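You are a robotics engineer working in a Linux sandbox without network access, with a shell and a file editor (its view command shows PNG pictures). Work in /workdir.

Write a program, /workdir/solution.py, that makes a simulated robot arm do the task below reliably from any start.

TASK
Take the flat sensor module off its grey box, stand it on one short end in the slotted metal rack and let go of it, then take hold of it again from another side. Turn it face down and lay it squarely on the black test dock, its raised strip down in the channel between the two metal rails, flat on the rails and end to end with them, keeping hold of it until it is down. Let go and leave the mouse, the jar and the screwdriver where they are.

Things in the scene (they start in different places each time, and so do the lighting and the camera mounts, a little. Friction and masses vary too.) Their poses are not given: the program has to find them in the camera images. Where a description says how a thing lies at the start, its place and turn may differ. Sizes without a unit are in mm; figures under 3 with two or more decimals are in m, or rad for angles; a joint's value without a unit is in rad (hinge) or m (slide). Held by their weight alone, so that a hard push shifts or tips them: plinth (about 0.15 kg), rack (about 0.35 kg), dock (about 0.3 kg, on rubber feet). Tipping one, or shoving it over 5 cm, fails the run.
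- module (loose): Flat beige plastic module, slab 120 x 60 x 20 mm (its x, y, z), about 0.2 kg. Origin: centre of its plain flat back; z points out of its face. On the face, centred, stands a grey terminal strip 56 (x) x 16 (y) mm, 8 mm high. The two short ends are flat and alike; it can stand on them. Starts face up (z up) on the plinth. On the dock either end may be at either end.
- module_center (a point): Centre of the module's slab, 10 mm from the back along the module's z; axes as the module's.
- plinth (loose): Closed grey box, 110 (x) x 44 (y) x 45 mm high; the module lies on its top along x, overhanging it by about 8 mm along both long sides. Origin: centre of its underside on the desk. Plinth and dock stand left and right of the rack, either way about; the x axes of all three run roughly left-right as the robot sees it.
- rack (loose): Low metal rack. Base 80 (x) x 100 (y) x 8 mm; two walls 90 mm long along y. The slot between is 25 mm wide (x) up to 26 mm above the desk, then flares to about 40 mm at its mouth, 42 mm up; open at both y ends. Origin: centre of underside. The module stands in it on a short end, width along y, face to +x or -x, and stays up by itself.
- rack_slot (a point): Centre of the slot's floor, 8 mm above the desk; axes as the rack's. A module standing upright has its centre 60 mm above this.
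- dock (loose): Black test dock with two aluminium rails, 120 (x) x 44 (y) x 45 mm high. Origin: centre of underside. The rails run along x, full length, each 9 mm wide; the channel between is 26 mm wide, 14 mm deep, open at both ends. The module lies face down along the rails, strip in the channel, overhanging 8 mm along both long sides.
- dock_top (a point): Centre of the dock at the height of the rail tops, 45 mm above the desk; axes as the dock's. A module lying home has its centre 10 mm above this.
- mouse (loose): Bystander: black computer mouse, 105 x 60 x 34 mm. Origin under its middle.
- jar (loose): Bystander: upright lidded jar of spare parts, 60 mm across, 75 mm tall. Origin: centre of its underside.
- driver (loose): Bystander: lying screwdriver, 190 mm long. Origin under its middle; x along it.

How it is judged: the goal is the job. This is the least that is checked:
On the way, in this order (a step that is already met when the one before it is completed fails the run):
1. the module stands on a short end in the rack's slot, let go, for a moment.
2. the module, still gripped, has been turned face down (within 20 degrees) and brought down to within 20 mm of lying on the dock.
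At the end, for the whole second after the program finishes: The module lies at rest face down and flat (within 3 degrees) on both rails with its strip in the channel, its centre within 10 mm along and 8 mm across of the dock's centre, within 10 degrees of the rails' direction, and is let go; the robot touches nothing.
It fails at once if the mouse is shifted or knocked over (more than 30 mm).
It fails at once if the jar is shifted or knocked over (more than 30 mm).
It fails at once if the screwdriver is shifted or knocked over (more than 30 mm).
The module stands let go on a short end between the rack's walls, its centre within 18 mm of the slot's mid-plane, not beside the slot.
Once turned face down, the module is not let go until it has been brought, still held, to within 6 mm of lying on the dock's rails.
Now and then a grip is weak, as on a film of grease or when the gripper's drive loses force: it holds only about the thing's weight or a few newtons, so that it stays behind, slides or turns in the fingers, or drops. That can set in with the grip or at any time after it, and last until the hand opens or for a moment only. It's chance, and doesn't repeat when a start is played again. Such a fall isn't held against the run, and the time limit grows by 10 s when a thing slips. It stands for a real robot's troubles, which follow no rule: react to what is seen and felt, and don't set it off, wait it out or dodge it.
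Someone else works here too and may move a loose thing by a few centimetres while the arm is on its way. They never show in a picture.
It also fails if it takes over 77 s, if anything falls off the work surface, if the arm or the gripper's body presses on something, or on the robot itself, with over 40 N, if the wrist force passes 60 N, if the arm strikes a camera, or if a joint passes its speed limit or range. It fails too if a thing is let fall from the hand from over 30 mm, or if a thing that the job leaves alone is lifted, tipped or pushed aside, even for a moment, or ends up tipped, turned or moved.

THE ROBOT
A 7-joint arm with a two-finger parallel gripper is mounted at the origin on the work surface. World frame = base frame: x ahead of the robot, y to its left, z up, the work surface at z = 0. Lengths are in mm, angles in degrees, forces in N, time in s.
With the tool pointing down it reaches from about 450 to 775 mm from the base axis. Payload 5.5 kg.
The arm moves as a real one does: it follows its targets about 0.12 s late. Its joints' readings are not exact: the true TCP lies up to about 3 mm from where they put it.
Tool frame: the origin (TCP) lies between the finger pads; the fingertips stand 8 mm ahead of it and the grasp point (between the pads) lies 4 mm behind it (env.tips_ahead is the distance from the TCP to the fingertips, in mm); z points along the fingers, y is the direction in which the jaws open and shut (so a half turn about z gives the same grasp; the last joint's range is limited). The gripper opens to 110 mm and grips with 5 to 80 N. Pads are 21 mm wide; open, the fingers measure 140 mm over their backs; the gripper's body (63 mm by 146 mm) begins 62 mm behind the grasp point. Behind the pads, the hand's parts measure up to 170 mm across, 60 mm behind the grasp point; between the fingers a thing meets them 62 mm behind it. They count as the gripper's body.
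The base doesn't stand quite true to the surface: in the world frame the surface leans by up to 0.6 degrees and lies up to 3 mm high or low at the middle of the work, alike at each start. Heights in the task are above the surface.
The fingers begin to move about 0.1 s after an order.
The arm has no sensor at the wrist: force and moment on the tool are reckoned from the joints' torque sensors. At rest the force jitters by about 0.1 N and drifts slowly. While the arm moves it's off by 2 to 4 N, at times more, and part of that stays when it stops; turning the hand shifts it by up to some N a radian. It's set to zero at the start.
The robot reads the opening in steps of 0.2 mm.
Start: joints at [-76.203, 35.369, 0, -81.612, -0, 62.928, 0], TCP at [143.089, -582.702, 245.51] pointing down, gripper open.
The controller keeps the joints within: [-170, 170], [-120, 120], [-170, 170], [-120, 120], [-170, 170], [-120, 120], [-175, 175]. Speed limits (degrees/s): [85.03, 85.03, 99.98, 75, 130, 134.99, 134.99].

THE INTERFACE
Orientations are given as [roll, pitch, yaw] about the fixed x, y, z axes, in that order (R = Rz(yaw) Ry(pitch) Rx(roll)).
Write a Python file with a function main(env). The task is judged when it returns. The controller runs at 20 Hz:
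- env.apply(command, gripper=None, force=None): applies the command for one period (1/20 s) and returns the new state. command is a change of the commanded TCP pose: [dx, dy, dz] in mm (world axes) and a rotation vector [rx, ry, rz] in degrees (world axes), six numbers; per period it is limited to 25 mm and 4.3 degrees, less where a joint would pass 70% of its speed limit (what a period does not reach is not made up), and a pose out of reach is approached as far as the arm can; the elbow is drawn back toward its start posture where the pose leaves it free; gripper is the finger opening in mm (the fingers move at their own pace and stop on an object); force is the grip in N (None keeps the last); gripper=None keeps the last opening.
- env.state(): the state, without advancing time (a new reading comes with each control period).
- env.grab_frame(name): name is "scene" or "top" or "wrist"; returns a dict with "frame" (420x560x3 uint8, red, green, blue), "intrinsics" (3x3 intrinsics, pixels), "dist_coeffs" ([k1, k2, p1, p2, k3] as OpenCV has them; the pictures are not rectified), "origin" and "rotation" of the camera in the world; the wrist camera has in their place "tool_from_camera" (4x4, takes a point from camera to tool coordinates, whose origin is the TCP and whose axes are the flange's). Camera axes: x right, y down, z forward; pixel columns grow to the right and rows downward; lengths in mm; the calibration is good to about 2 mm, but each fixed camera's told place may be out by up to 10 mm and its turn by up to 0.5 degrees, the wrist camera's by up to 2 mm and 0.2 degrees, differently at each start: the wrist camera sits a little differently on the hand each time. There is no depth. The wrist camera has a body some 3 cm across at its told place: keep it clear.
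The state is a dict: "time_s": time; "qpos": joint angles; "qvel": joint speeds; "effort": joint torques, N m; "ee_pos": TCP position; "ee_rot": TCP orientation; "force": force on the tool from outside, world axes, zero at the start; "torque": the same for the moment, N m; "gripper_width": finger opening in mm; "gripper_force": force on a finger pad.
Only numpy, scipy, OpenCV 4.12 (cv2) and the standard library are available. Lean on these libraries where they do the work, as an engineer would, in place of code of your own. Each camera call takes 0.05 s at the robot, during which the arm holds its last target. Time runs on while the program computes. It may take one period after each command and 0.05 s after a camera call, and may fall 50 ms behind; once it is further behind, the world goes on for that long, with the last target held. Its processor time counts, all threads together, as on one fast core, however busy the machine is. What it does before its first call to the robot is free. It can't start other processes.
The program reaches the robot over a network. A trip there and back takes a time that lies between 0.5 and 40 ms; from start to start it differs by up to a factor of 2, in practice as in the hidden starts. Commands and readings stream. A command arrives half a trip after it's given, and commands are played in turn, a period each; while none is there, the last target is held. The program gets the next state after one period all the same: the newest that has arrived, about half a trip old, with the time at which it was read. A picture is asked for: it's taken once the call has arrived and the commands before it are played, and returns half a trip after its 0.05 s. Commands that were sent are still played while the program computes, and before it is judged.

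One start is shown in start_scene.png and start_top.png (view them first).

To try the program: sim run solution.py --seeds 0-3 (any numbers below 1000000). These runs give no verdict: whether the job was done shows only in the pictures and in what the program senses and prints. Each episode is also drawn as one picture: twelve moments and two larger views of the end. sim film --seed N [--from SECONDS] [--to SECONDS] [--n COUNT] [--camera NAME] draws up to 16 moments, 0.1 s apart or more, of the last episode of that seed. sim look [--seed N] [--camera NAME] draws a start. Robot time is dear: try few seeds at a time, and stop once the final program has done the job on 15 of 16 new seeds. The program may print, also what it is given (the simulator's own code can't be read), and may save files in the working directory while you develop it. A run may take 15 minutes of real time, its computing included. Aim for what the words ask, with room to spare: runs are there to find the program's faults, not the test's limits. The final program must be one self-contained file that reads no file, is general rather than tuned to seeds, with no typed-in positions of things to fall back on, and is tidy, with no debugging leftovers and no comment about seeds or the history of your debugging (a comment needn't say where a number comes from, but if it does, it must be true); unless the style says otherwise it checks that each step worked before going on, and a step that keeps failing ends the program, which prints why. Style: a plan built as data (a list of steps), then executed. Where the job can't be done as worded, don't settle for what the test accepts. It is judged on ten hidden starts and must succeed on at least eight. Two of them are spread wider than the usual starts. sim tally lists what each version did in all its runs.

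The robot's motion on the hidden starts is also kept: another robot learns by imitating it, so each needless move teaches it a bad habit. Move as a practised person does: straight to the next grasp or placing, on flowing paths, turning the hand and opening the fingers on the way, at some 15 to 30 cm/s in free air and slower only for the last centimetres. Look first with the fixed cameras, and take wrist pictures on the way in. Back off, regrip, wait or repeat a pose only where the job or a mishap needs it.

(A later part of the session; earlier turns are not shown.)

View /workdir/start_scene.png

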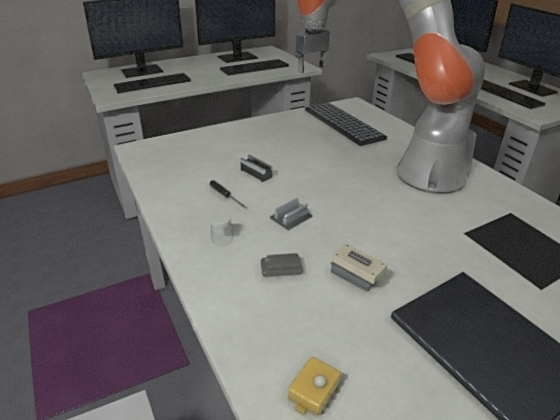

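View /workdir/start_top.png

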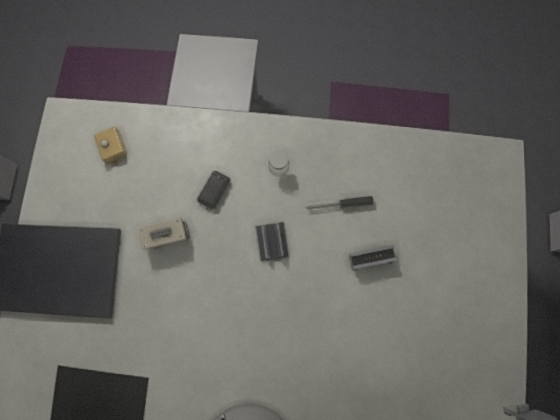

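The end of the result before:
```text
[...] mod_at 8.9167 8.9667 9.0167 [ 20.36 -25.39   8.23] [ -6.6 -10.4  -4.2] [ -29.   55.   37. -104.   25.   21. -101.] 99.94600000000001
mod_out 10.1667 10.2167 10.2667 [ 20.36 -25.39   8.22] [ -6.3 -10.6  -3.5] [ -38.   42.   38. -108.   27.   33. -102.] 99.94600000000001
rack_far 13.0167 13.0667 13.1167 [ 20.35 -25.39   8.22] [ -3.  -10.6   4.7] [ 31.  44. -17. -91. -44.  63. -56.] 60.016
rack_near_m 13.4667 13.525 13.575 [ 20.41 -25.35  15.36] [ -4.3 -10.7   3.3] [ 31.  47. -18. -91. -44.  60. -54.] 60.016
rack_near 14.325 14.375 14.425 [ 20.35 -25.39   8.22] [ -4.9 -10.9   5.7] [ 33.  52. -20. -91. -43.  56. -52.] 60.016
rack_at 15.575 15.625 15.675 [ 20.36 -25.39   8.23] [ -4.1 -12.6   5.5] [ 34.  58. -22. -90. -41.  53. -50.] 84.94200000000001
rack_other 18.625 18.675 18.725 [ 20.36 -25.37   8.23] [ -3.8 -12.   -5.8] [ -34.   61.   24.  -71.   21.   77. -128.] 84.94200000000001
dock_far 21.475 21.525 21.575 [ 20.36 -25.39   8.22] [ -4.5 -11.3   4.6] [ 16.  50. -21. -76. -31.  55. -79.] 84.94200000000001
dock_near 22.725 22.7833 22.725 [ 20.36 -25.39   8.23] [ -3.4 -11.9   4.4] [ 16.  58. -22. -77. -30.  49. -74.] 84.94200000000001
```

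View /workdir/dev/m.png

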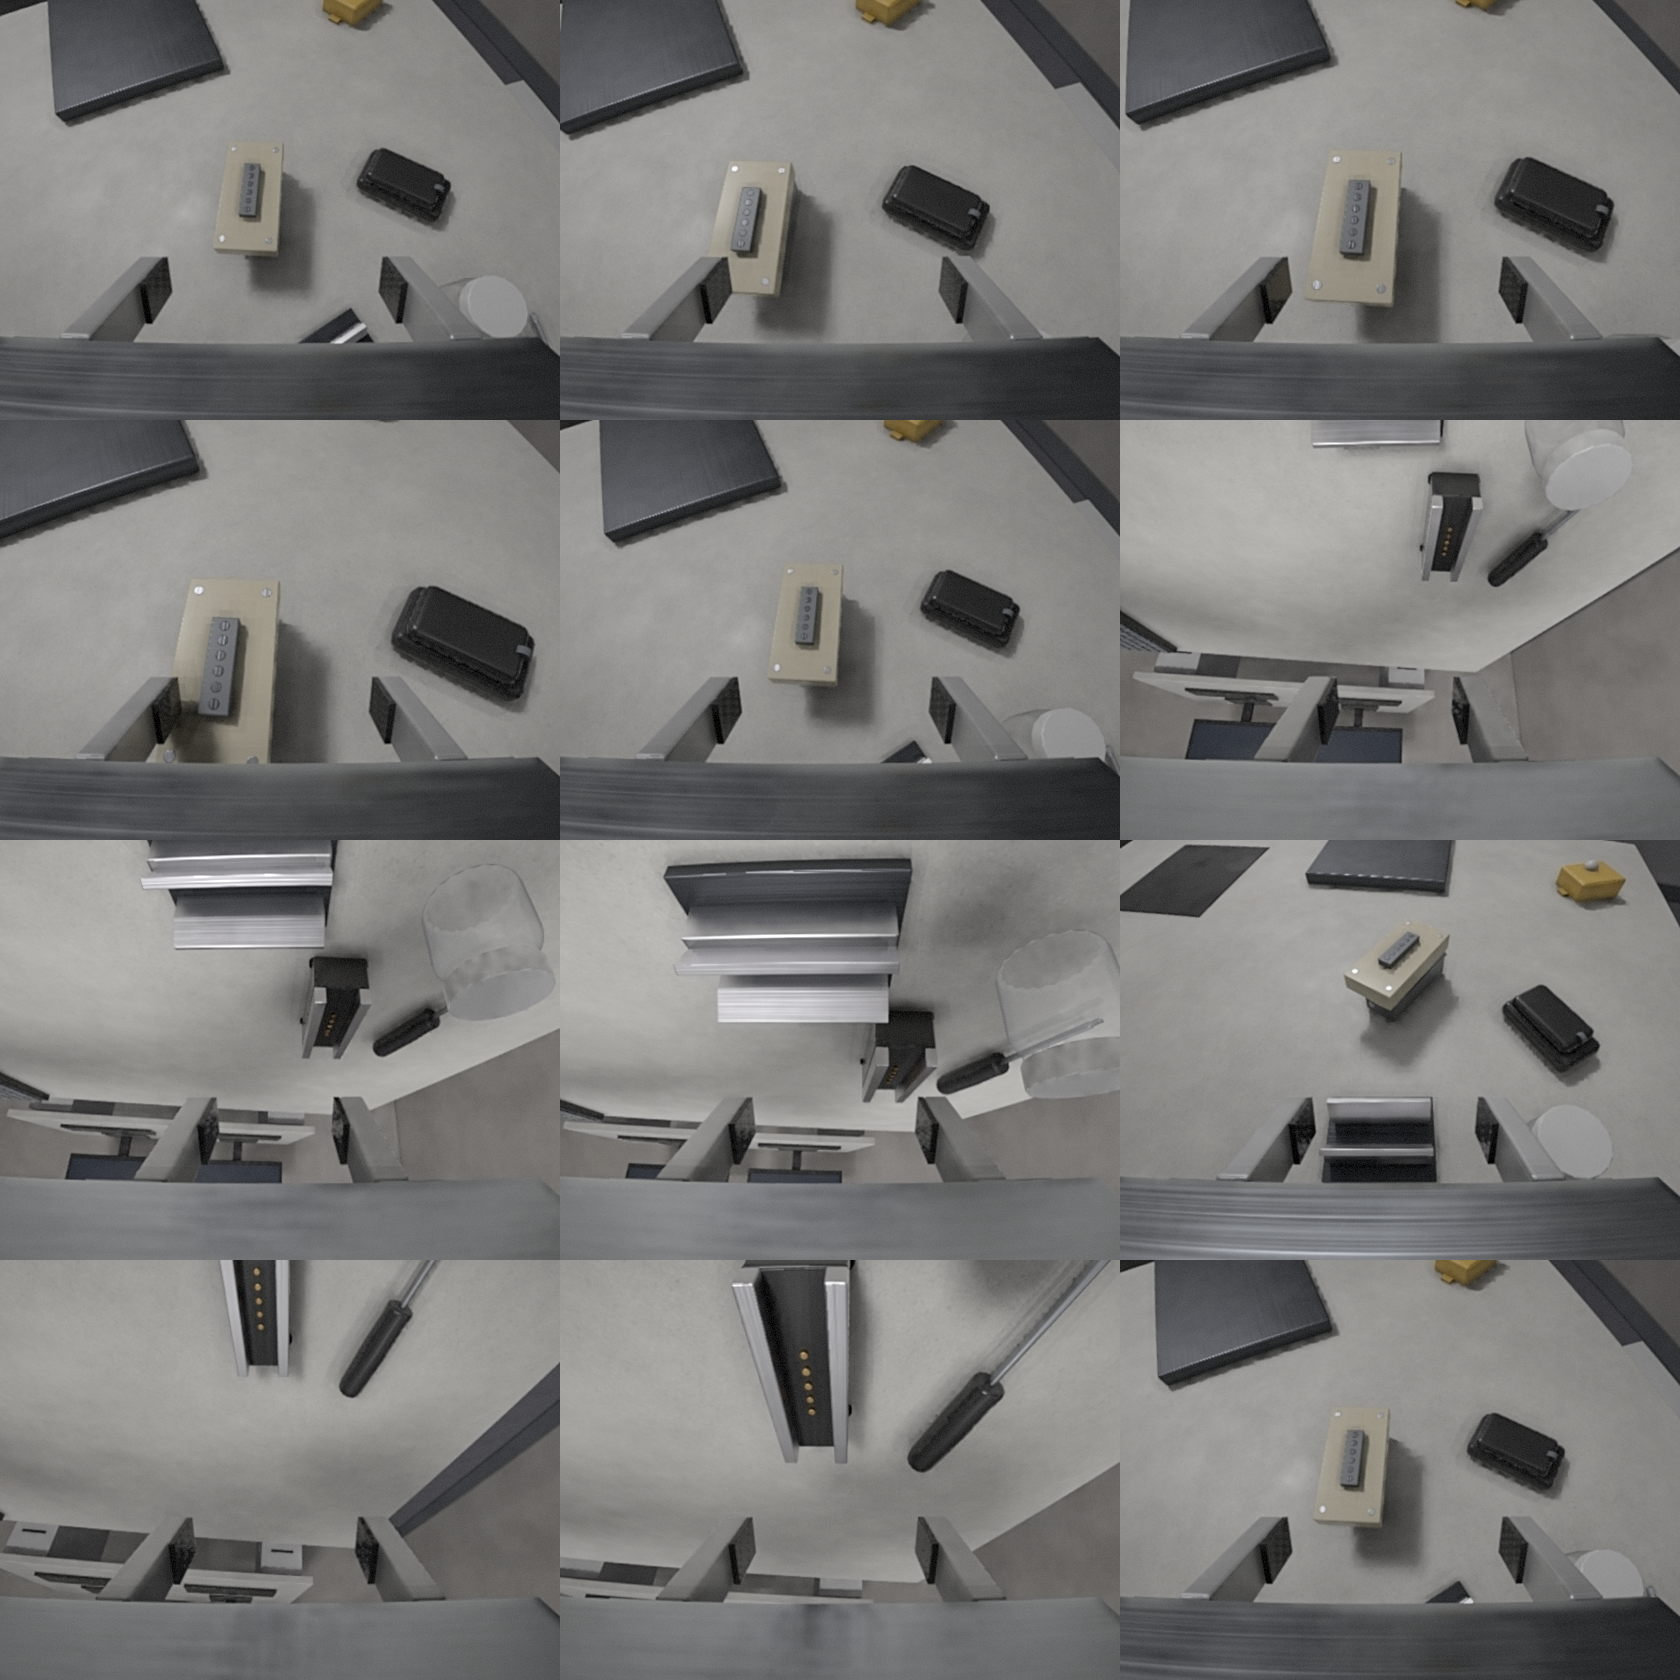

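```bash
cd /workdir; cat > dev/an.py <<'E'
import pickle,numpy as np,cv2
from scipy.spatial.transform import Rotation as Ro
np.set_printoptions(precision=2,suppress=True,linewidth=170)
d=pickle.load(open('data/p2.pkl','rb'));L=d['log']
def fk(q,Lt=275.5):
    R=np.eye(3);p=np.zeros(3);ax=[];og=[]
    for a,s,l,qi in zip('zyzyzyz',[1,1,1,-1,1,1,1],[360,0,420,0,400,0,Lt],q):
        v=np.eye(3)['xyz'.index(a)]*s;ax.append(R@v);og.append(p.copy());R=R@Ro.from_rotvec(v*qi).as_matrix();p=p+R[:,2]*l
    ax=np.array(ax);J=np.r_[np.cross(ax,p-np.array(og)).T/1000,ax.T]
    return p,R,J
for i in range(0,len(L),60):
    s=L[i][2];p,R,J=fk(np.radians(s['qpos']));print(p-s['ee_pos'],np.degrees(Ro.from_matrix(R.T@Ro.from_euler('xyz',s['ee_rot'],degrees=True).as_matrix()).as_rotvec()))
q0=np.radians(L[0][2]['qpos'])
for i in list(range(0,135,3)):
    s=L[i][2];q=np.radians(s['qpos']);p,R,J=fk(q);n=np.linalg.svd(J)[2][-1];n*=np.sign(n[2])
    print(i,round(s['time_s'],3),s['ee_pos']-L[i][0],s['qvel'],'%.3f %.3f'%(n@np.radians(s['qvel']),n@(q0-q)),s['force'])
print()
for i in range(186,204): s=L[i][2];print(i,round(s['time_s'],3),L[i][0]-L[186][0],s['ee_pos']-L[186][0]-[20.36,-25.39,8.23],s['force'],s['gripper_width'])
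F={t:f['frame'][...,::-1] for t,f,*_ in d['fr']}
z=lambda a,k:cv2.resize(a,None,fx=k,fy=k,interpolation=cv2.INTER_CUBIC)
cv2.imwrite('dev/z.png',np.vstack([np.hstack([z(F['rack_at'][:200,90:390],3),z(F['rack_other'][200:400,110:410],3)]),np.hstack([z(F['dock_near'][:220,100:400],3),z(F['mod_near'][110:330,100:400],3)])]))
E
python3 dev/an.py
```

View /workdir/dev/z.png

View /workdir/pics/film_2_0.png

```text
[-0. -0.  0.] [-0.  0. -0.]
[-0. -0. -0.] [-0. -0. -0.]
[ 0. -0. -0.] [-0. -0.  0.]
[-0. -0. -0.] [ 0. -0. -0.]
[ 0. -0.  0.] [-0. -0. -0.]
[ 0. -0.  0.] [-0. -0. -0.]
[-0.  0.  0.] [ 0. -0. -0.]
[0. 0. 0.] [-0. -0. -0.]
0 0.15 [-0.1  -0.21  0.02] [-0.02 -0.06  0.05 -0.04 -0.04  0.04 -0.08] 0.001 0.000 [-0.11  0.03  0.05]
3 0.3 [-1.21 -2.3   0.24] [-0.27 -1.76  1.33 -3.26  0.4  -1.86 -2.77] -0.000 0.000 [-1.1  -1.96  0.06]
6 0.45 [-2.6  -4.88  0.5 ] [-0.65 -4.31  3.26 -7.92  1.3  -4.49 -6.71] -0.002 0.000 [-1.21 -1.66 -0.58]
9 0.6 [-3.96 -7.46  0.78] [ -1.13  -6.72   5.25 -12.43   2.28  -6.96 -10.89] -0.005 0.001 [-0.84 -0.97 -1.23]
12 0.75 [-5.28 -9.95  1.04] [ -1.65  -8.81   7.22 -16.41   3.46  -9.18 -15.15] -0.009 0.002 [-0.95  0.29 -0.75]
15 0.9 [ -6.53 -12.34   1.31] [ -2.26 -10.41   9.15 -19.61   4.96 -10.83 -19.41] -0.014 0.003 [-1.41  0.1  -0.82]
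18 1.05 [ -7.7  -14.6    1.55] [ -2.93 -11.52  11.04 -22.05   6.7  -12.01 -23.7 ] -0.021 0.005 [-2.18 -0.38 -1.02]
21 1.2 [ -8.78 -16.69   1.78] [ -3.5  -12.08  12.9  -23.8    8.73 -12.71 -27.98] -0.028 0.008 [-1.89  0.33 -0.95]
24 1.35 [ -9.75 -18.6    1.99] [ -3.9  -12.16  14.56 -24.84  11.02 -13.1  -32.11] -0.038 0.011 [-3.56 -1.43 -0.57]
27 1.5 [-10.61 -20.28   2.17] [ -3.95 -11.72  16.15 -25.07  13.47 -12.88 -36.  ] -0.049 0.014 [-4.18  0.78 -0.73]
30 1.65 [-11.35 -21.76   2.33] [ -3.69 -10.75  17.57 -24.63  15.87 -12.5  -39.4 ] -0.060 0.018 [-3.05  0.44 -2.2 ]
33 1.8 [-11.98 -23.     2.46] [ -2.88  -9.25  18.74 -23.63  17.95 -11.88 -42.14] -0.072 0.023 [-5.03 -2.04 -1.01]
36 1.95 [-12.46 -23.97   2.56] [ -1.44  -7.29  19.75 -22.06  19.5  -11.19 -43.91] -0.085 0.030 [-5.49 -0.01 -1.58]
39 2.1 [-12.82 -24.7    2.61] [ -0.75  -4.55  22.02 -19.87  19.49 -10.96 -43.78] -0.059 0.041 [-7.4  -1.99 -2.04]
42 2.25 [-12.28 -26.42   3.05] [  3.79   2.99  21.63  -8.1   13.78  -5.07 -37.36] -0.044 0.059 [-8.97 -1.14 -1.41]
45 2.4 [ -6.93 -34.79   5.68] [  6.86   8.62  22.1   -0.03   7.61  -2.9  -30.98] -0.006 0.092 [-8.15 -2.55 -2.1 ]
48 2.55 [ -0.99 -42.31   8.18] [  9.19  10.71  21.94  -0.02   4.9   -5.24 -28.18] -0.004 0.139 [-7.44 -4.18 -1.94]
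51 2.7 [  3.75 -47.02   9.77] [ 11.38  12.33  21.22  -0.     2.28  -7.85 -25.6 ] -0.003 0.199 [-8.65 -4.94 -3.38]
54 2.85 [  6.95 -49.15  10.59] [ 13.25  13.58  19.98  -0.01  -0.21 -10.04 -23.17] -0.002 0.272 [-8.61 -6.51 -2.79]
57 3.0 [  8.32 -48.99  10.73] [ 16.68  14.07  16.12   0.05  -1.08 -10.8  -21.97] -0.060 0.354 [-7.84 -6.65 -3.46]
60 3.15 [  8.76 -47.66  10.52] [ 19.6   15.    12.28   3.61  -3.79  -9.57 -19.01] -0.075 0.441 [-8.62 -7.   -3.91]
63 3.3 [  9.49 -46.25  10.41] [ 22.52  14.67   7.38   6.46  -4.3   -7.39 -17.63] -0.127 0.521 [-9.07 -7.11 -4.91]
66 3.45 [ 10.34 -44.6   10.26] [ 22.09  14.75   5.84   8.59  -7.11  -5.41 -14.11] -0.078 0.588 [-8.9  -7.6  -2.36]
69 3.6 [ 11.29 -42.72  10.08] [ 20.35  14.47   5.22  10.05  -9.89  -3.64 -10.33] -0.007 0.638 [-8.3  -9.58 -5.07]
72 3.75 [ 12.35 -40.67   9.88] [19.54 12.62  2.72 10.67 -8.81 -1.61 -9.55] -0.031 0.673 [-8.02 -8.28 -5.58]
75 3.9 [ 13.5  -38.44   9.65] [17.35 11.04  1.62 10.56 -8.24 -0.14 -8.  ] -0.023 0.696 [-7.17 -9.32 -4.44]
78 4.05 [ 14.73 -36.07   9.4 ] [15.58  8.5  -0.34  9.7  -5.32  1.04 -8.19] -0.070 0.715 [-7.22 -8.57 -4.99]
81 4.2 [ 16.02 -33.59   9.14] [13.58  5.76 -2.34  8.17 -1.45  1.7  -8.71] -0.132 0.732 [-6.86 -9.12 -4.24]
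84 4.35 [ 17.36 -31.02   8.86] [10.42  3.58 -2.9   6.19  0.34  1.75 -7.55] -0.137 0.748 [ -7.44 -10.88  -6.41]
87 4.5 [ 18.74 -28.4    8.56] [ 7.01  1.4  -3.15  3.72  2.37  1.46 -6.09] -0.138 0.762 [ -5.99 -10.74  -3.78]
90 4.65 [ 20.03 -25.95   8.29] [ 3.48 -0.56 -3.05  1.07  3.74  0.81 -4.23] -0.124 0.775 [ -7.11 -10.5   -4.46]
93 4.8 [ 20.33 -25.44   8.22] [ 1.85 -1.08 -2.62  0.14  3.7   0.53 -3.2 ] -0.104 0.784 [ -7.2  -10.54  -4.47]
96 4.95 [ 20.36 -25.36   8.24] [ 1.28 -0.89 -1.97  0.    2.73  0.41 -2.22] -0.076 0.792 [ -7.23 -10.48  -4.59]
99 5.158 [ 18.37 -26.21   9.25] [ 2.42  0.53 -2.11  1.37  1.44  0.08 -0.93] -0.052 0.799 [ -8.52 -11.14  -4.13]
102 5.308 [ 12.66 -28.65  12.28] [11.35  6.32 -7.03  9.28  0.68 -0.92  0.85] -0.091 0.810 [ -6.75 -10.52  -4.85]
105 5.458 [  8.95 -30.21  14.27] [ 17.76  11.   -10.39  16.01   0.12  -1.     2.54] -0.113 0.825 [ -7.48 -10.95  -4.12]
108 5.658 [  9.7  -29.84  13.83] [15.83 10.56 -9.11 15.99 -0.08 -0.16  2.6 ] -0.094 0.840 [ -6.76 -11.01  -4.19]
111 5.808 [ 13.   -28.47  12.2 ] [13.04  8.72 -7.83 13.47  1.03  0.52  1.27] -0.101 0.850 [-6.51 -8.33 -5.43]
114 5.958 [ 18.77 -25.97   9.05] [ 5.25  2.11 -4.16  4.33  2.84  0.6  -1.41] -0.098 0.859 [ -5.59 -10.96  -4.96]
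117 6.108 [ 20.22 -25.39   8.27] [ 1.82 -0.73 -2.55  0.39  3.5   0.56 -2.6 ] -0.095 0.869 [-6.64 -9.71 -4.83]
120 6.258 [ 20.34 -25.39   8.23] [ 1.58 -0.92 -2.37  0.07  3.44  0.55 -2.56] -0.092 0.878 [-6.48 -9.8  -5.  ]
123 6.458 [ 21.8  -26.23   9.27] [ 0.95 -0.54 -1.46 -1.29  2.7  -0.81 -2.34] -0.067 0.889 [ -6.08 -10.06  -4.49]
126 6.608 [ 25.88 -28.59  12.28] [ 0.28 -0.1   0.09 -8.36  4.51 -8.   -5.07] -0.082 0.908 [ -5.54 -10.37  -4.06]
129 6.808 [ 27.51 -29.55  13.5 ] [ -0.5    0.86   1.63 -10.46   4.01 -11.1   -5.44] -0.057 0.951 [ -6.11 -10.53  -4.11]
132 7.008 [ 25.68 -28.47  12.21] [-0.57  1.2   1.67 -7.94  2.79 -8.92 -4.01] -0.035 1.006 [ -6.64 -10.63  -5.31]

186 9.817 [0. 0. 0.] [ 0.85  1.61 -2.21] [ -5.8  -10.95  -2.83] 99.94600000000001
187 9.867 [0. 0. 0.] [ 0.44  0.6  -0.93] [ -6.11 -10.39  -3.72] 99.94600000000001
188 9.917 [0. 0. 0.] [ 0.22  0.2  -0.37] [ -6.03 -10.55  -2.85] 99.94600000000001
189 9.967 [0. 0. 0.] [ 0.09  0.13 -0.14] [ -6.4  -10.99  -3.39] 99.94600000000001
190 10.017 [0. 0. 0.] [ 0.04  0.04 -0.06] [ -6.65 -10.96  -3.37] 99.94600000000001
191 10.067 [0. 0. 0.] [ 0.02  0.01 -0.03] [ -6.38 -10.82  -3.42] 99.94600000000001
192 10.117 [0. 0. 0.] [ 0.01 -0.   -0.02] [ -6.14 -10.62  -3.38] 99.94600000000001
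193 10.167 [0. 0. 0.] [-0.    0.01 -0.01] [ -6.45 -10.51  -3.35] 99.94600000000001
194 10.267 [ 0.05 -0.12  0.05] [-0.   -0.   -0.01] [ -6.27 -10.52  -3.68] 99.94600000000001
195 10.317 [ 0.21 -0.48  0.22] [ 0.01 -0.1  -0.02] [ -6.41 -10.94  -3.63] 99.94600000000001
196 10.367 [ 0.46 -1.07  0.49] [ 0.05 -0.3   0.03] [ -6.86 -10.66  -3.37] 90.992
197 10.417 [ 0.82 -1.9   0.87] [ 0.2  -0.66  0.18] [ -6.56 -10.26  -3.87] 74.294
198 10.467 [ 1.27 -2.95  1.36] [ 0.44 -1.24  0.41] [-5.86 -9.24 -4.73] 65.098
199 10.517 [ 1.83 -4.23  1.94] [ 0.77 -2.04  0.74] [-6.92 -9.28 -5.09] 61.71
200 10.567 [ 2.47 -5.74  2.63] [ 1.19 -3.06  1.16] [ -6.57 -10.31  -4.39] 60.5
201 10.617 [ 3.21 -7.45  3.42] [ 1.71 -4.31  1.69] [-6.68 -9.97 -4.08] 60.257999999999996
202 10.667 [ 4.04 -9.38  4.3 ] [ 2.33 -5.77  2.31] [ -5.53 -10.69  -3.91] 60.016
203 10.717 [  4.95 -11.5    5.28] [ 3.04 -7.43  3.03] [ -6.9  -10.59  -2.62] 60.016
```

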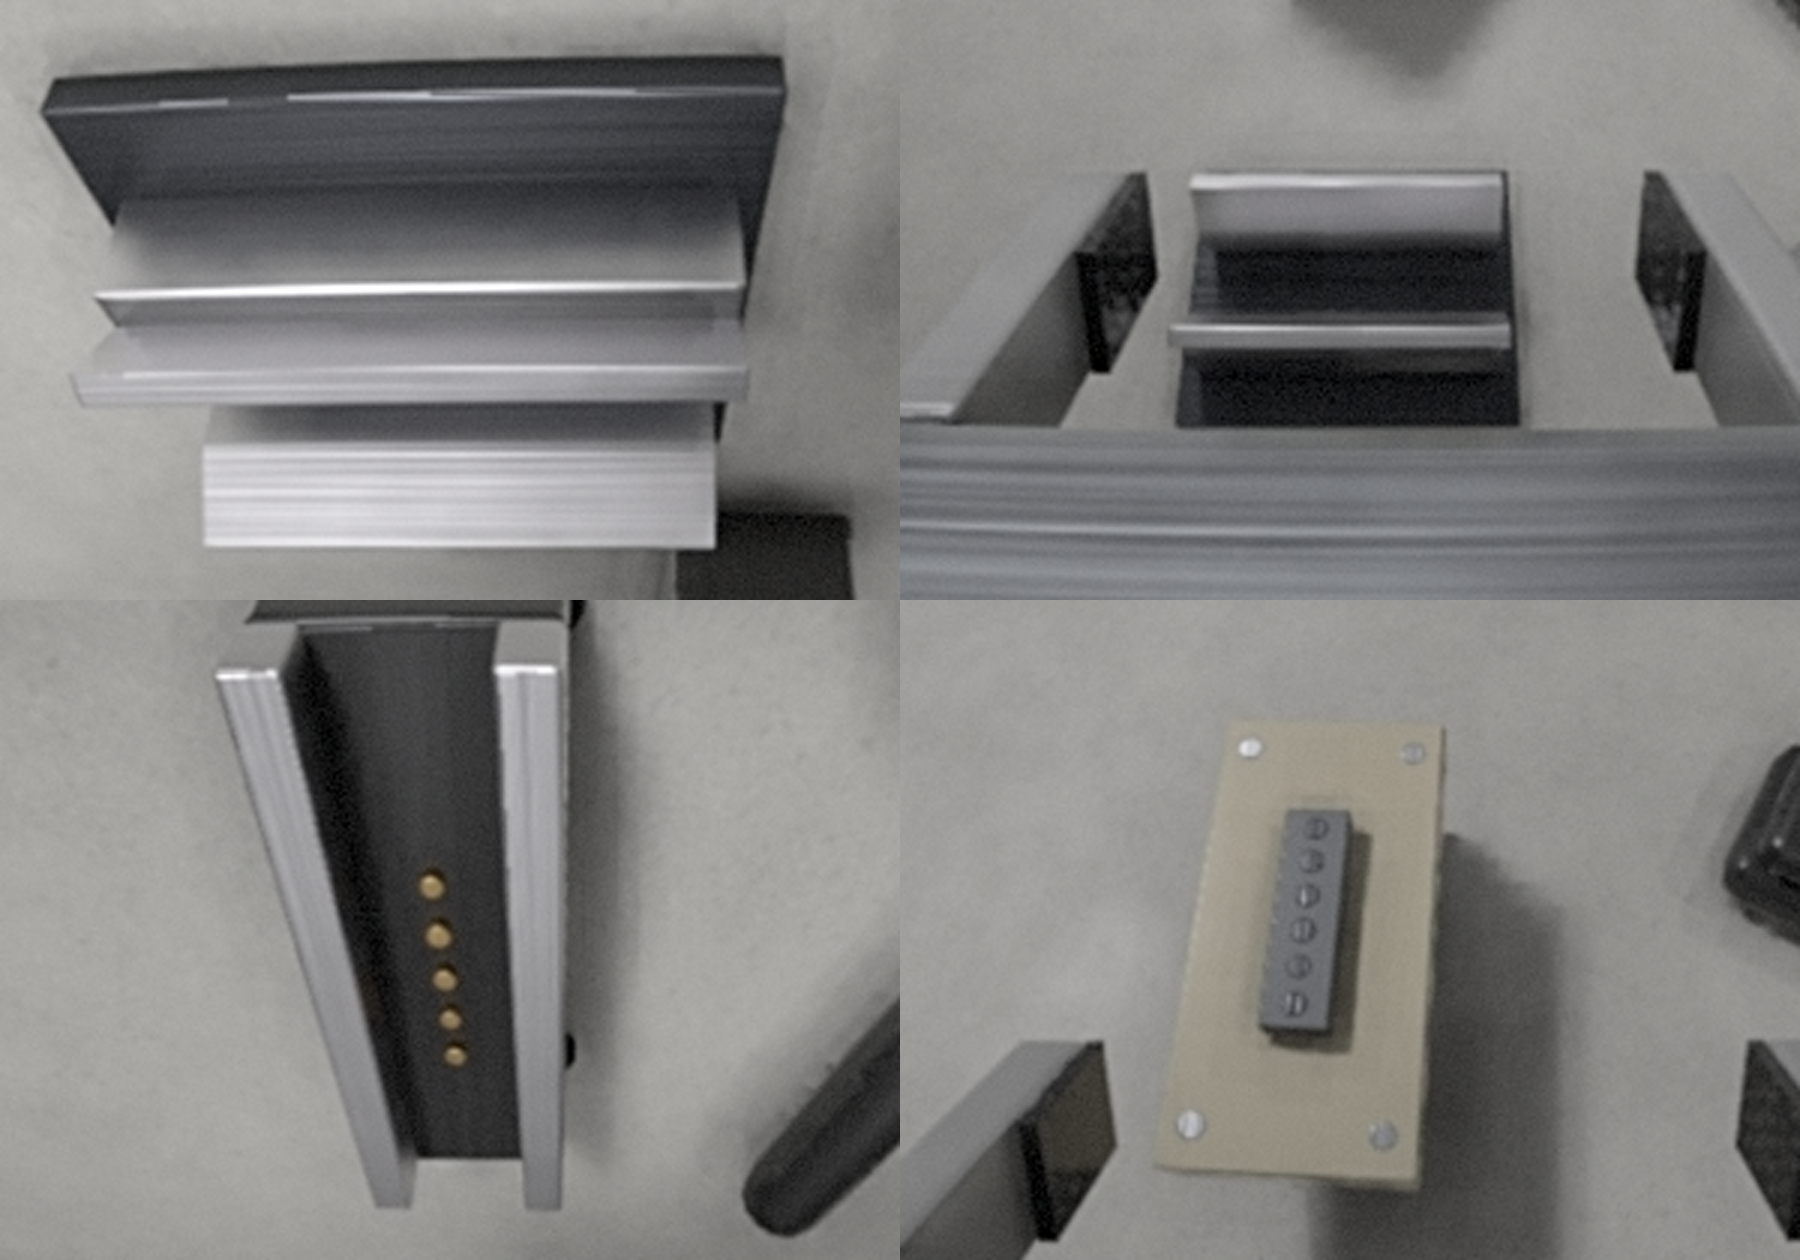

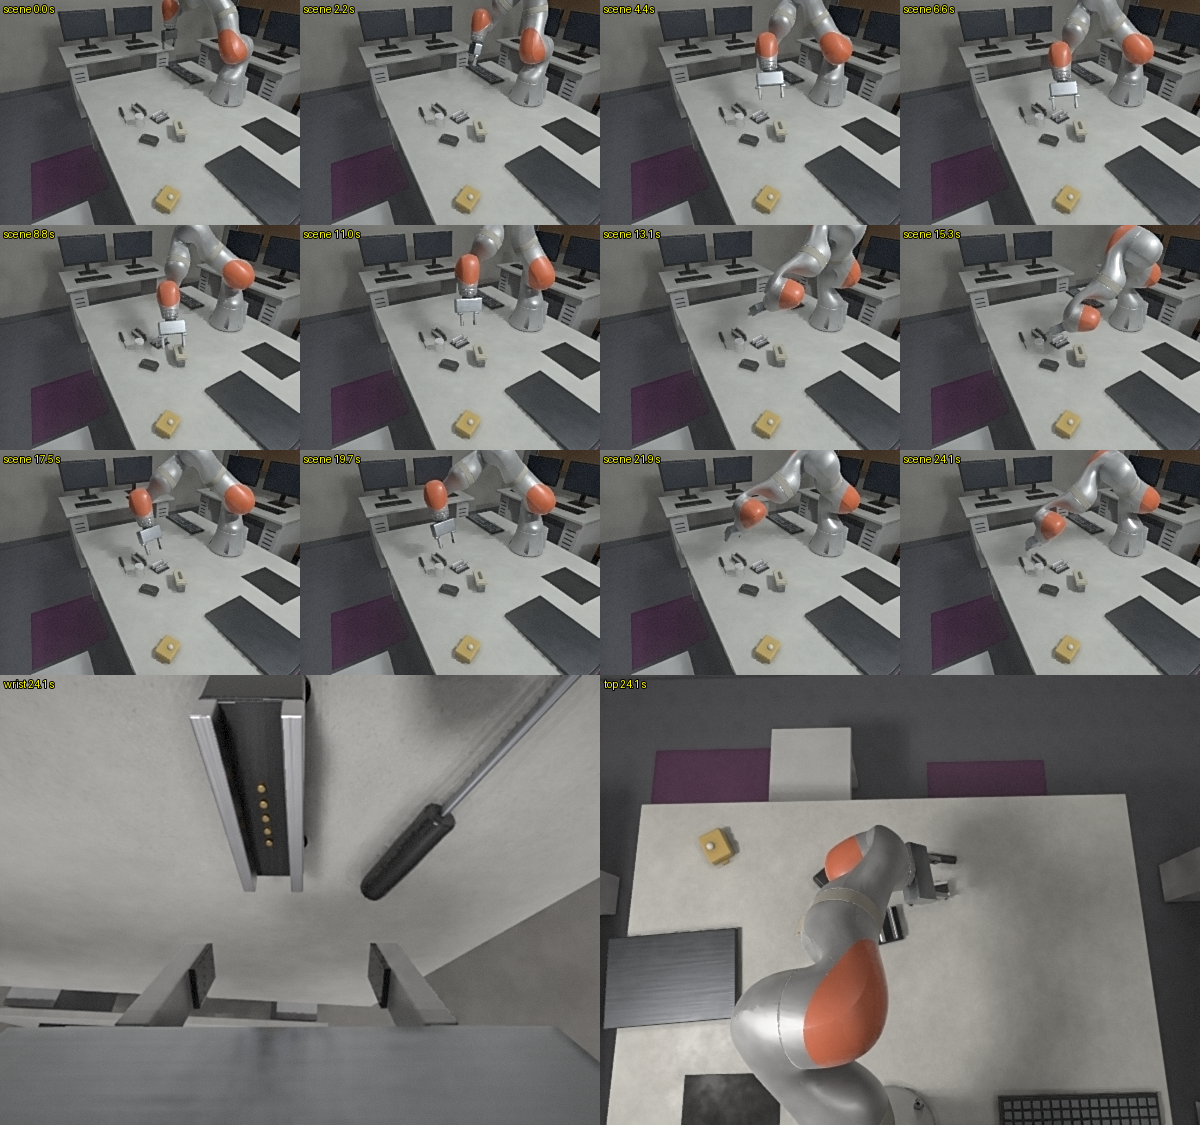

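```bash
cd /workdir; cat > dev/p1_vision.py <<'E'
"""Stand the sensor module in the rack, regrip it, and lay it face down on the dock.

Lengths are in mm and poses are 4x4 matrices. The module's pose is that of its slab's centre.
"""
from collections import deque, namedtuple
from dataclasses import dataclass
from itertools import product

import cv2
import numpy as np
from scipy.interpolate import BSpline
from scipy.spatial.transform import Rotation

cv2.setNumThreads(1)

UP = np.array([0.0, 0.0, 1.0])
PERIOD = 0.05


# ---------------------------------------------------------------- geometry

def pose(position=(0, 0, 0), rotation=np.eye(3)):
    matrix = np.eye(4)
    matrix[:3, :3], matrix[:3, 3] = rotation, position
    return matrix


def turn(axis, degrees):
    return Rotation.from_euler(axis, degrees, degrees=True).as_matrix()


def transform(matrix, points):
    return points @ matrix[:3, :3].T + matrix[:3, 3]


def shifted(matrix, offset):
    return pose(matrix[:3, 3] + offset, matrix[:3, :3])


def unit(vectors):
    return vectors / np.maximum(np.linalg.norm(vectors, axis=-1, keepdims=True), 1e-9)


def difference(a, b):
    """Shift and rotation vector (degrees), in world axes, that take pose b to pose a."""
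    rotation = Rotation.from_matrix(a[:3, :3] @ b[:3, :3].T)
    return np.r_[a[:3, 3] - b[:3, 3], rotation.as_rotvec(degrees=True)]


def displaced(matrix, change):
    rotation = Rotation.from_rotvec(change[3:], degrees=True).as_matrix()
    return pose(matrix[:3, 3] + change[:3], rotation @ matrix[:3, :3])


def apart(a, b):
    """Distance and angle between two poses."""
    return np.linalg.norm(difference(a, b).reshape(2, 3), axis=1)


def levelled(matrix):
    return pose(matrix[:3, 3], turn("z", np.degrees(np.arctan2(matrix[1, 0], matrix[0, 0]))))


# ---------------------------------------------------------------- shapes

BACKGROUND, DARK, METAL, BEIGE = range(4)
CORNERS = np.array(list(product((-1, 1), repeat=3)), float)


def box(centre, size, finish=METAL, pitch=0):
    return pose(centre, turn("y", pitch)), np.array(size) / 2, finish


class Shape:
    """A rigid thing made of boxes, with points sampled along their edges."""

    def __init__(self, *boxes, spacing=4.0):
        self.frames, self.halves, self.finishes = map(np.array, zip(*boxes))
        self.channel = "yellowness" if BEIGE in self.finishes else "brightness"
        self.corners = np.array([transform(f, CORNERS * h) for f, h, _ in boxes])
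        points, tangents = [], []
        for (frame, half, _), axis in product(boxes, range(3)):
            count = max(1, round(2 * half[axis] / spacing))
            along = np.outer((np.arange(count) + 0.5) * 2 / count, np.eye(3)[axis])
            for corner in CORNERS[CORNERS[:, axis] < 0]:
                points.append(transform(frame, (corner + along) * half))
                tangents.append(np.tile(frame[:3, axis], (count, 1)))
        self.points, self.tangents = np.vstack(points), np.vstack(tangents)

    def cast(self, eye, targets):
        """First hits of rays from the eye: share of the way to each target, and the finish hit."""
        rotations = self.frames[:, :3, :3]
        origin = (eye - self.frames[:, :3, 3])[:, None] @ rotations
        inverse = 1 / ((targets - eye) @ rotations + 1e-9)
        middle, span = -origin * inverse, self.halves[:, None] * np.abs(inverse)
        enter, leave = (middle - span).max(2), (middle + span).min(2)
        enter[(enter > leave) | (enter < 0)] = np.inf
        share = enter.min(0)
        return share, np.where(np.isfinite(share), self.finishes[enter.argmin(0)], BACKGROUND)

    def outline(self, eye, margin):
        """Visible edges between different finishes: points, normals and the contrast's sign."""
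        normals = unit(np.cross(self.tangents, self.points - eye))
        rays = [self.points, self.points + margin * normals, self.points - margin * normals]
        share, finish = (a.reshape(3, -1) for a in self.cast(eye, np.vstack(rays)))
        level = finish == BEIGE if self.channel == "yellowness" else finish != DARK
        sign = level[1].astype(np.float32) - level[2]
        keep = (share[0] > 0.997) & (finish[1] != finish[2])
        if self.channel == "yellowness":
            keep &= sign != 0
        return self.points[keep], normals[keep], sign[keep]

    def distance(self, points):
        """Signed distance of each point from the shape."""
        nearest = np.inf
        for frame, half in zip(self.frames, self.halves):
            excess = np.abs((points - frame[:3, 3]) @ frame[:3, :3]) - half
            x, y, z = np.moveaxis(excess, -1, 0)
            outside = np.sqrt(sum(np.maximum(c, 0) ** 2 for c in (x, y, z)))
            nearest = np.minimum(nearest, outside + np.minimum(np.maximum(np.maximum(x, y), z), 0))
        return nearest


SIDES = (-1, 1)
SHAPES = {
    "module": Shape(box((0, 0, 0), (120, 60, 20), BEIGE), box((0, 0, 14), (56, 16, 8))),
    "rack": Shape(box((0, 0, 4), (80, 100, 8), DARK),
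                  *[box((s * 15.5, 0, 17), (6, 90, 18)) for s in SIDES],
                  *[box((s * 18.0, 0, 33.2), (4, 90, 17.7), pitch=s * 25) for s in SIDES]),
    "dock": Shape(box((0, 0, 17), (120, 44, 28), DARK),
                  *[box((0, s * 17.5, 38), (120, 9, 14)) for s in SIDES]),
    "plinth": Shape(box((0, 0, 22.5), (110, 44, 45))),
    "jar": Shape(box((0, 0, 37.5), (60, 60, 75))),
    "mouse": Shape(box((0, 0, 17), (105, 60, 34), DARK)),
    "driver": Shape(box((0, 0, 14), (190, 28, 28), DARK)),
}


def hand_outline(opening):
    """Corners, in the tool frame, of the parts of the hand that block the wrist camera's view."""
    fingers = [CORNERS * (13, 10, 46) + (0, s * (opening / 2 + 7.5), -35) for s in SIDES]
    return fingers + [CORNERS * (33, 90, 12) + (0, 0, -88)]


# ---------------------------------------------------------------- vision

Fit = namedtuple("Fit", "pose support count spread")


def sample(image, u, v, border=0.0):
    return cv2.remap(image, np.float32(u), np.float32(v), cv2.INTER_LINEAR, borderValue=border)


class View:
    """An undistorted picture and the pose of the camera that took it."""

    CONTRAST = {"brightness": 30.0, "yellowness": 12.0}
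    maps = {}

    def __init__(self, shot, camera):
        self.camera, self.K = camera, np.asarray(shot["intrinsics"], float)
        self.P = self.K @ np.linalg.inv(camera)[:3]
        key = self.K.tobytes()
        if key not in self.maps:
            self.maps[key] = cv2.initUndistortRectifyMap(
                self.K, np.asarray(shot["dist_coeffs"]), None, self.K,
                shot["frame"].shape[1::-1], cv2.CV_16SC2)
        self.colour = cv2.remap(shot["frame"], *self.maps[key], cv2.INTER_LINEAR)
        red, green, blue = cv2.split(cv2.GaussianBlur(np.float32(self.colour), (5, 5), 0.7))
        warm = (red + green) / 2
        tint = np.median((warm[::8, ::8] + 1) / (blue[::8, ::8] + 1))
        self.channels = {"brightness": (red + green + blue) / 3, "yellowness": warm - tint * blue}
        self.hidden = np.zeros(red.shape, np.uint8)
        cv2.rectangle(self.hidden, (0, 0), (red.shape[1] - 1, red.shape[0] - 1), 1, 3)

    def project(self, points):
        h = points @ self.P[:, :3].T + self.P[:, 3]
        return h[..., :2] / np.maximum(h[..., 2:], 1.0)

    def rays(self, pixels):
        return np.c_[pixels, np.ones(len(pixels))] @ np.linalg.inv(self.P[:, :3]).T

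    def on_plane(self, pixels, height):
        rays, eye = self.rays(pixels), self.camera[:3, 3]
        return eye + rays * (height - eye[2]) / rays[:, 2:]

    def hide(self, corners):
        hull = cv2.convexHull(np.int32(np.clip(self.project(corners), -9000, 9000)))
        cv2.fillConvexPoly(self.hidden, hull, 1)
        cv2.polylines(self.hidden, [hull], True, 1, 5)

    def masked(self, channel):
        return np.where(self.hidden, np.float32("nan"), self.channels[channel])

    def pixel_size(self, place):
        return np.linalg.norm(place[:3, 3] - self.camera[:3, 3]) / self.K[0, 0]

    def outline(self, shape, place, margin):
        return shape.outline(transform(np.linalg.inv(place), self.camera[:3, 3]), margin)


def grid(reach, step, axes=np.eye(3)[:2]):
    line = np.arange(-(reach // step), reach // step + 1) * step
    return np.array([(a, b) for a in line for b in line if np.hypot(a, b) <= reach + step]) @ axes


def search(view, shape, place, shifts, turns, axis=UP, points=70):
    """The shift and turn of a shape that best explain the contrast across its outline."""
    margin = max(2.5, 1.3 * view.pixel_size(place))
    edge, normal, sign = view.outline(shape, place, margin / 2)
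    pick = np.linspace(0, len(edge) - 1, min(points, len(edge))).astype(int)
    edge, normal, sign = edge[pick], normal[pick], sign[pick, None]
    probes = np.vstack([edge + margin * normal, edge - margin * normal])
    image = view.masked(shape.channel)
    moves = np.float32(view.P[:, :3] @ shifts.T)[:, None]
    best = (-np.inf, place)
    for degrees in turns:
        turned = displaced(place, np.r_[0, 0, 0, axis * degrees])
        base = np.float32(transform(turned, probes) @ view.P[:, :3].T + view.P[:, 3])
        u, v, w = base.T[:, :, None] + moves
        values = sample(image, u / w, v / w, np.nan)
        step = cv2.patchNaNs(values[:len(edge)] - values[len(edge):], 0)
        step = np.clip(step / view.CONTRAST[shape.channel], -1, 1)
        score = (sign * step + 0.3 * (sign == 0) * np.abs(step)).mean(0)
        if score.max() > best[0]:
            best = (float(score.max()), shifted(turned, shifts[score.argmax()]))
    return best


def match_edges(view, image, shape, place, outline, reach):
    """Look across each outline point for its edge: residuals in pixels, Jacobians, weights."""
    edge, normal, sign = outline
    points = transform(place, edge)
    pixels = view.project(points)
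    across = unit(view.project(transform(place, edge + 0.1 * normal)) - pixels)
    steps = np.arange(-np.ceil(reach) - 1, np.ceil(reach) + 1.25, 0.5)
    u, v = (pixels[:, None] + steps[:, None] * across[:, None]).transpose(2, 0, 1)
    profile = sample(image, u, v, np.nan)
    slope, steps = profile[:, 2:] - profile[:, :-2], steps[1:-1]
    seen = np.isfinite(slope[:, np.abs(steps) <= 1.5]).all(1)
    slope = np.nan_to_num(np.where(sign[:, None] == 0, np.abs(slope), sign[:, None] * slope))
    peak = (slope[:, 1:-1] >= slope[:, :-2]) & (slope[:, 1:-1] > slope[:, 2:])
    index = (peak * slope[:, 1:-1] * np.exp(-(steps[1:-1] / reach) ** 2)).argmax(1)
    before, top, after = (slope[np.arange(len(edge)), index + i] for i in range(3))
    residual = steps[index + 1] + np.clip(
        0.25 * (before - after) / np.minimum(before - 2 * top + after, -1e-6), -0.5, 0.5)
    strength = top / view.CONTRAST[shape.channel] * peak[np.arange(len(edge)), index]
    weight = np.clip((strength - 0.08) / 0.15, 0, 1) * np.where(sign == 0, 0.4, 1)
    depth = points @ view.P[2, :3] + view.P[2, 3]
    gradient = across @ view.P[:2, :3] - np.outer((across * pixels).sum(1), view.P[2, :3])
    gradient /= np.maximum(depth, 1.0)[:, None]
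    jacobian = np.c_[gradient, np.radians(np.cross(points - place[:3, 3], gradient))]
    return residual[seen], jacobian[seen], weight[seen], np.where(sign == 0, 0.4, 1)[seen]


def refine(views, shape, start, sigma, axes=np.eye(3), reaches=(5, 3, 2, 1.5)):
    """Fit a pose to the edges in the views. sigma: how far it may stray, along and about axes."""
    frame = np.kron(np.eye(2), axes)
    prior = frame @ np.diag(1 / np.square(sigma, dtype=float)) @ frame.T
    images = [view.masked(shape.channel) for view in views]
    place = start
    for index, reach in enumerate(reaches):
        if index % 2 == 0:
            outlines = [v.outline(shape, place, 1.2 * v.pixel_size(place)) for v in views]
        matches = [match_edges(v, image, shape, place, o, max(2, reach / v.pixel_size(place)))
                   for v, image, o in zip(views, images, outlines) if len(o[0])]
        if sum(len(m[0]) for m in matches) < 12:
            return Fit(start, 0.0, 0, np.inf)
        residual, jacobian, weight, worth = map(np.concatenate, zip(*matches))
        strayed, change = difference(place, start), np.zeros(6)
        for scale in (reach, reach / 2, reach / 3):
            robust = weight / (1 + ((residual - jacobian @ change) / scale) ** 2) ** 2
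            information = jacobian.T * robust @ jacobian + prior
            change = np.linalg.solve(information, jacobian.T @ (robust * residual) - prior @ strayed)
        place = displaced(place, change)
    agreeing = weight * (np.abs(residual - jacobian @ change) < 1.2)
    spread = np.sqrt(np.trace(np.linalg.inv(information)[:3, :3]))
    return Fit(place, agreeing.sum() / worth.sum(), len(residual), spread)
E
cat > dev/t1.py <<'E'
import sys,pickle,time; sys.path.insert(0,'dev')
from p1_vision import *
np.set_printoptions(precision=2,suppress=True,linewidth=170)
d=pickle.load(open('data/p2.pkl','rb'))
M,R,D,ym,yr,yd=d['guess']
G={'mod':('module',pose(M-[0,0,10],turn('z',np.degrees(ym)))),'rac':('rack',pose(R-[0,0,8],turn('z',np.degrees(yr)))),'doc':('dock',pose(D-[0,0,45],turn('z',np.degrees(yd))))}
def tool(s): return pose(s['ee_pos'],turn('xyz',s['ee_rot']))
def draw(v,shape,p,k=3,allp=False):
    im=cv2.resize(v.colour[...,::-1],None,fx=k,fy=k,interpolation=cv2.INTER_CUBIC)
    e,n,s=v.outline(shape,p,.6)
    if allp:
        sh,_=shape.cast(transform(np.linalg.inv(p),v.camera[:3,3]),shape.points); e=shape.points[sh>.997]; s=np.zeros(len(e))
    for (x,y),si in zip(v.project(transform(p,e)),s):
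        cv2.circle(im,(int((x+.5)*k*4-2),int((y+.5)*k*4-2)),5,(0,0,255) if si else (0,255,0),-1,cv2.LINE_AA,2)
    return im
out={}
for t,f,a,b,n in d['fr']:
    name,g=G[t[:3]]
    for s in ([a,b] if t.endswith('_m') else [b]):
        t0=time.process_time()
        T=tool(s);v=View(f,T@f['tool_from_camera'])
        for c in hand_outline(s['gripper_width']): v.hide(transform(T,c))
        t1=time.process_time()
        sc,p=search(v,SHAPES[name],g,grid(45,3.5),range(-15,16,5));t2=time.process_time()
        F=refine([v],SHAPES[name],p,(10,10,3,.3,.3,5));t3=time.process_time()
        print(t,'%.2f'%sc,F.pose[:3,3],Rotation.from_matrix(F.pose[:3,:3]).as_euler('xyz',True),'%.2f %d %.2f'%F[1:],np.array([t1-t0,t2-t1,t3-t2])*1000)
    out[t]=draw(v,SHAPES[name],F.pose,allp=name=='rack')
cv2.imwrite('dev/z.png',np.vstack([np.hstack([out['rack_at'][:600,270:1170],out['rack_other'][600:1200,330:1230]]),np.hstack([out['dock_near'][:660,300:1200],out['mod_near'][330:990,300:1200]])]))
E
OMP_NUM_THREADS=1 python3 dev/t1.py
```

View /workdir/dev/z.png

```text
mod_far 0.73 [531.88 180.99  52.43] [  -0.07   -0.02 -112.18] 0.72 191 1.44 [13.85  4.94  2.82]
mod_side_m 0.69 [531.88 183.56  49.18] [  -0.     -0.06 -112.13] 0.67 146 1.20 [7.62 4.57 2.5 ]
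mod_side_m 0.71 [537.03 185.17  47.2 ] [  -0.02   -0.06 -112.12] 0.67 146 1.27 [3.77 4.56 2.32]
mod_side 0.51 [531.37 182.5   50.92] [  -0.05   -0.   -111.98] 0.47 118 1.23 [4.2  4.57 2.5 ]
mod_near_m 0.56 [531.22 183.1   50.26] [  -0.03   -0.02 -112.18] 0.50 119 1.09 [6.81 5.05 2.62]
mod_near_m 0.57 [528.34 184.45  48.69] [  -0.01   -0.03 -112.24] 0.49 119 1.12 [5.49 4.88 2.55]
mod_near_m 0.64 [531.05 182.83  50.4 ] [  -0.02    0.   -112.24] 0.63 126 0.90 [4.49 4.49 2.54]
mod_near_m 0.63 [527.36 184.96  47.83] [  -0.02   -0.02 -112.12] 0.58 126 0.92 [2.53 4.92 2.5 ]
mod_near 0.79 [531.83 182.31  50.71] [   0.     -0.01 -112.36] 0.71 146 0.61 [3.98 4.72 2.74]
mod_at 0.60 [531.59 182.17  50.66] [  -0.05   -0.04 -112.38] 0.68 106 0.77 [7.82 5.   2.98]
mod_out 0.74 [532.11 182.27  50.85] [  -0.03   -0.04 -112.19] 0.72 191 1.22 [8.23 4.85 2.78]
rack_far 0.21 [564.11 -40.65  -0.34] [  0.     0.06 -78.19] 0.40 116 2.54 [9.47 5.55 4.17]
rack_near_m 0.34 [563.69 -40.51   0.05] [ -0.02   0.   -78.35] 0.27 151 1.79 [7.33 5.58 4.01]
rack_near_m 0.35 [562.88 -36.95  -2.81] [  0.    -0.02 -78.12] 0.29 151 2.17 [2.52 5.17 3.8 ]
rack_near 0.35 [555.09  -0.49  -0.38] [ -0.04  -0.   -78.37] 0.67 118 0.73 [3.1  5.21 3.9 ]
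rack_at 0.56 [554.74  -1.4    0.47] [  0.09  -0.04 -78.16] 0.69 156 0.37 [3.74 5.45 3.98]
rack_other 0.54 [554.4   -2.9   -2.64] [ -0.07  -0.08 -78.  ] 0.89 170 1.04 [6.56 5.34 4.06]
dock_far 0.27 [ 645.24 -124.69   -1.45] [  0.01   0.01 -81.28] 0.67 102 2.10 [4.76 4.66 3.18]
dock_near 0.32 [ 643.99 -124.05    0.82] [ -0.09  -0.02 -80.65] 0.59 246 0.75 [4.68 4.66 3.2 ]
```

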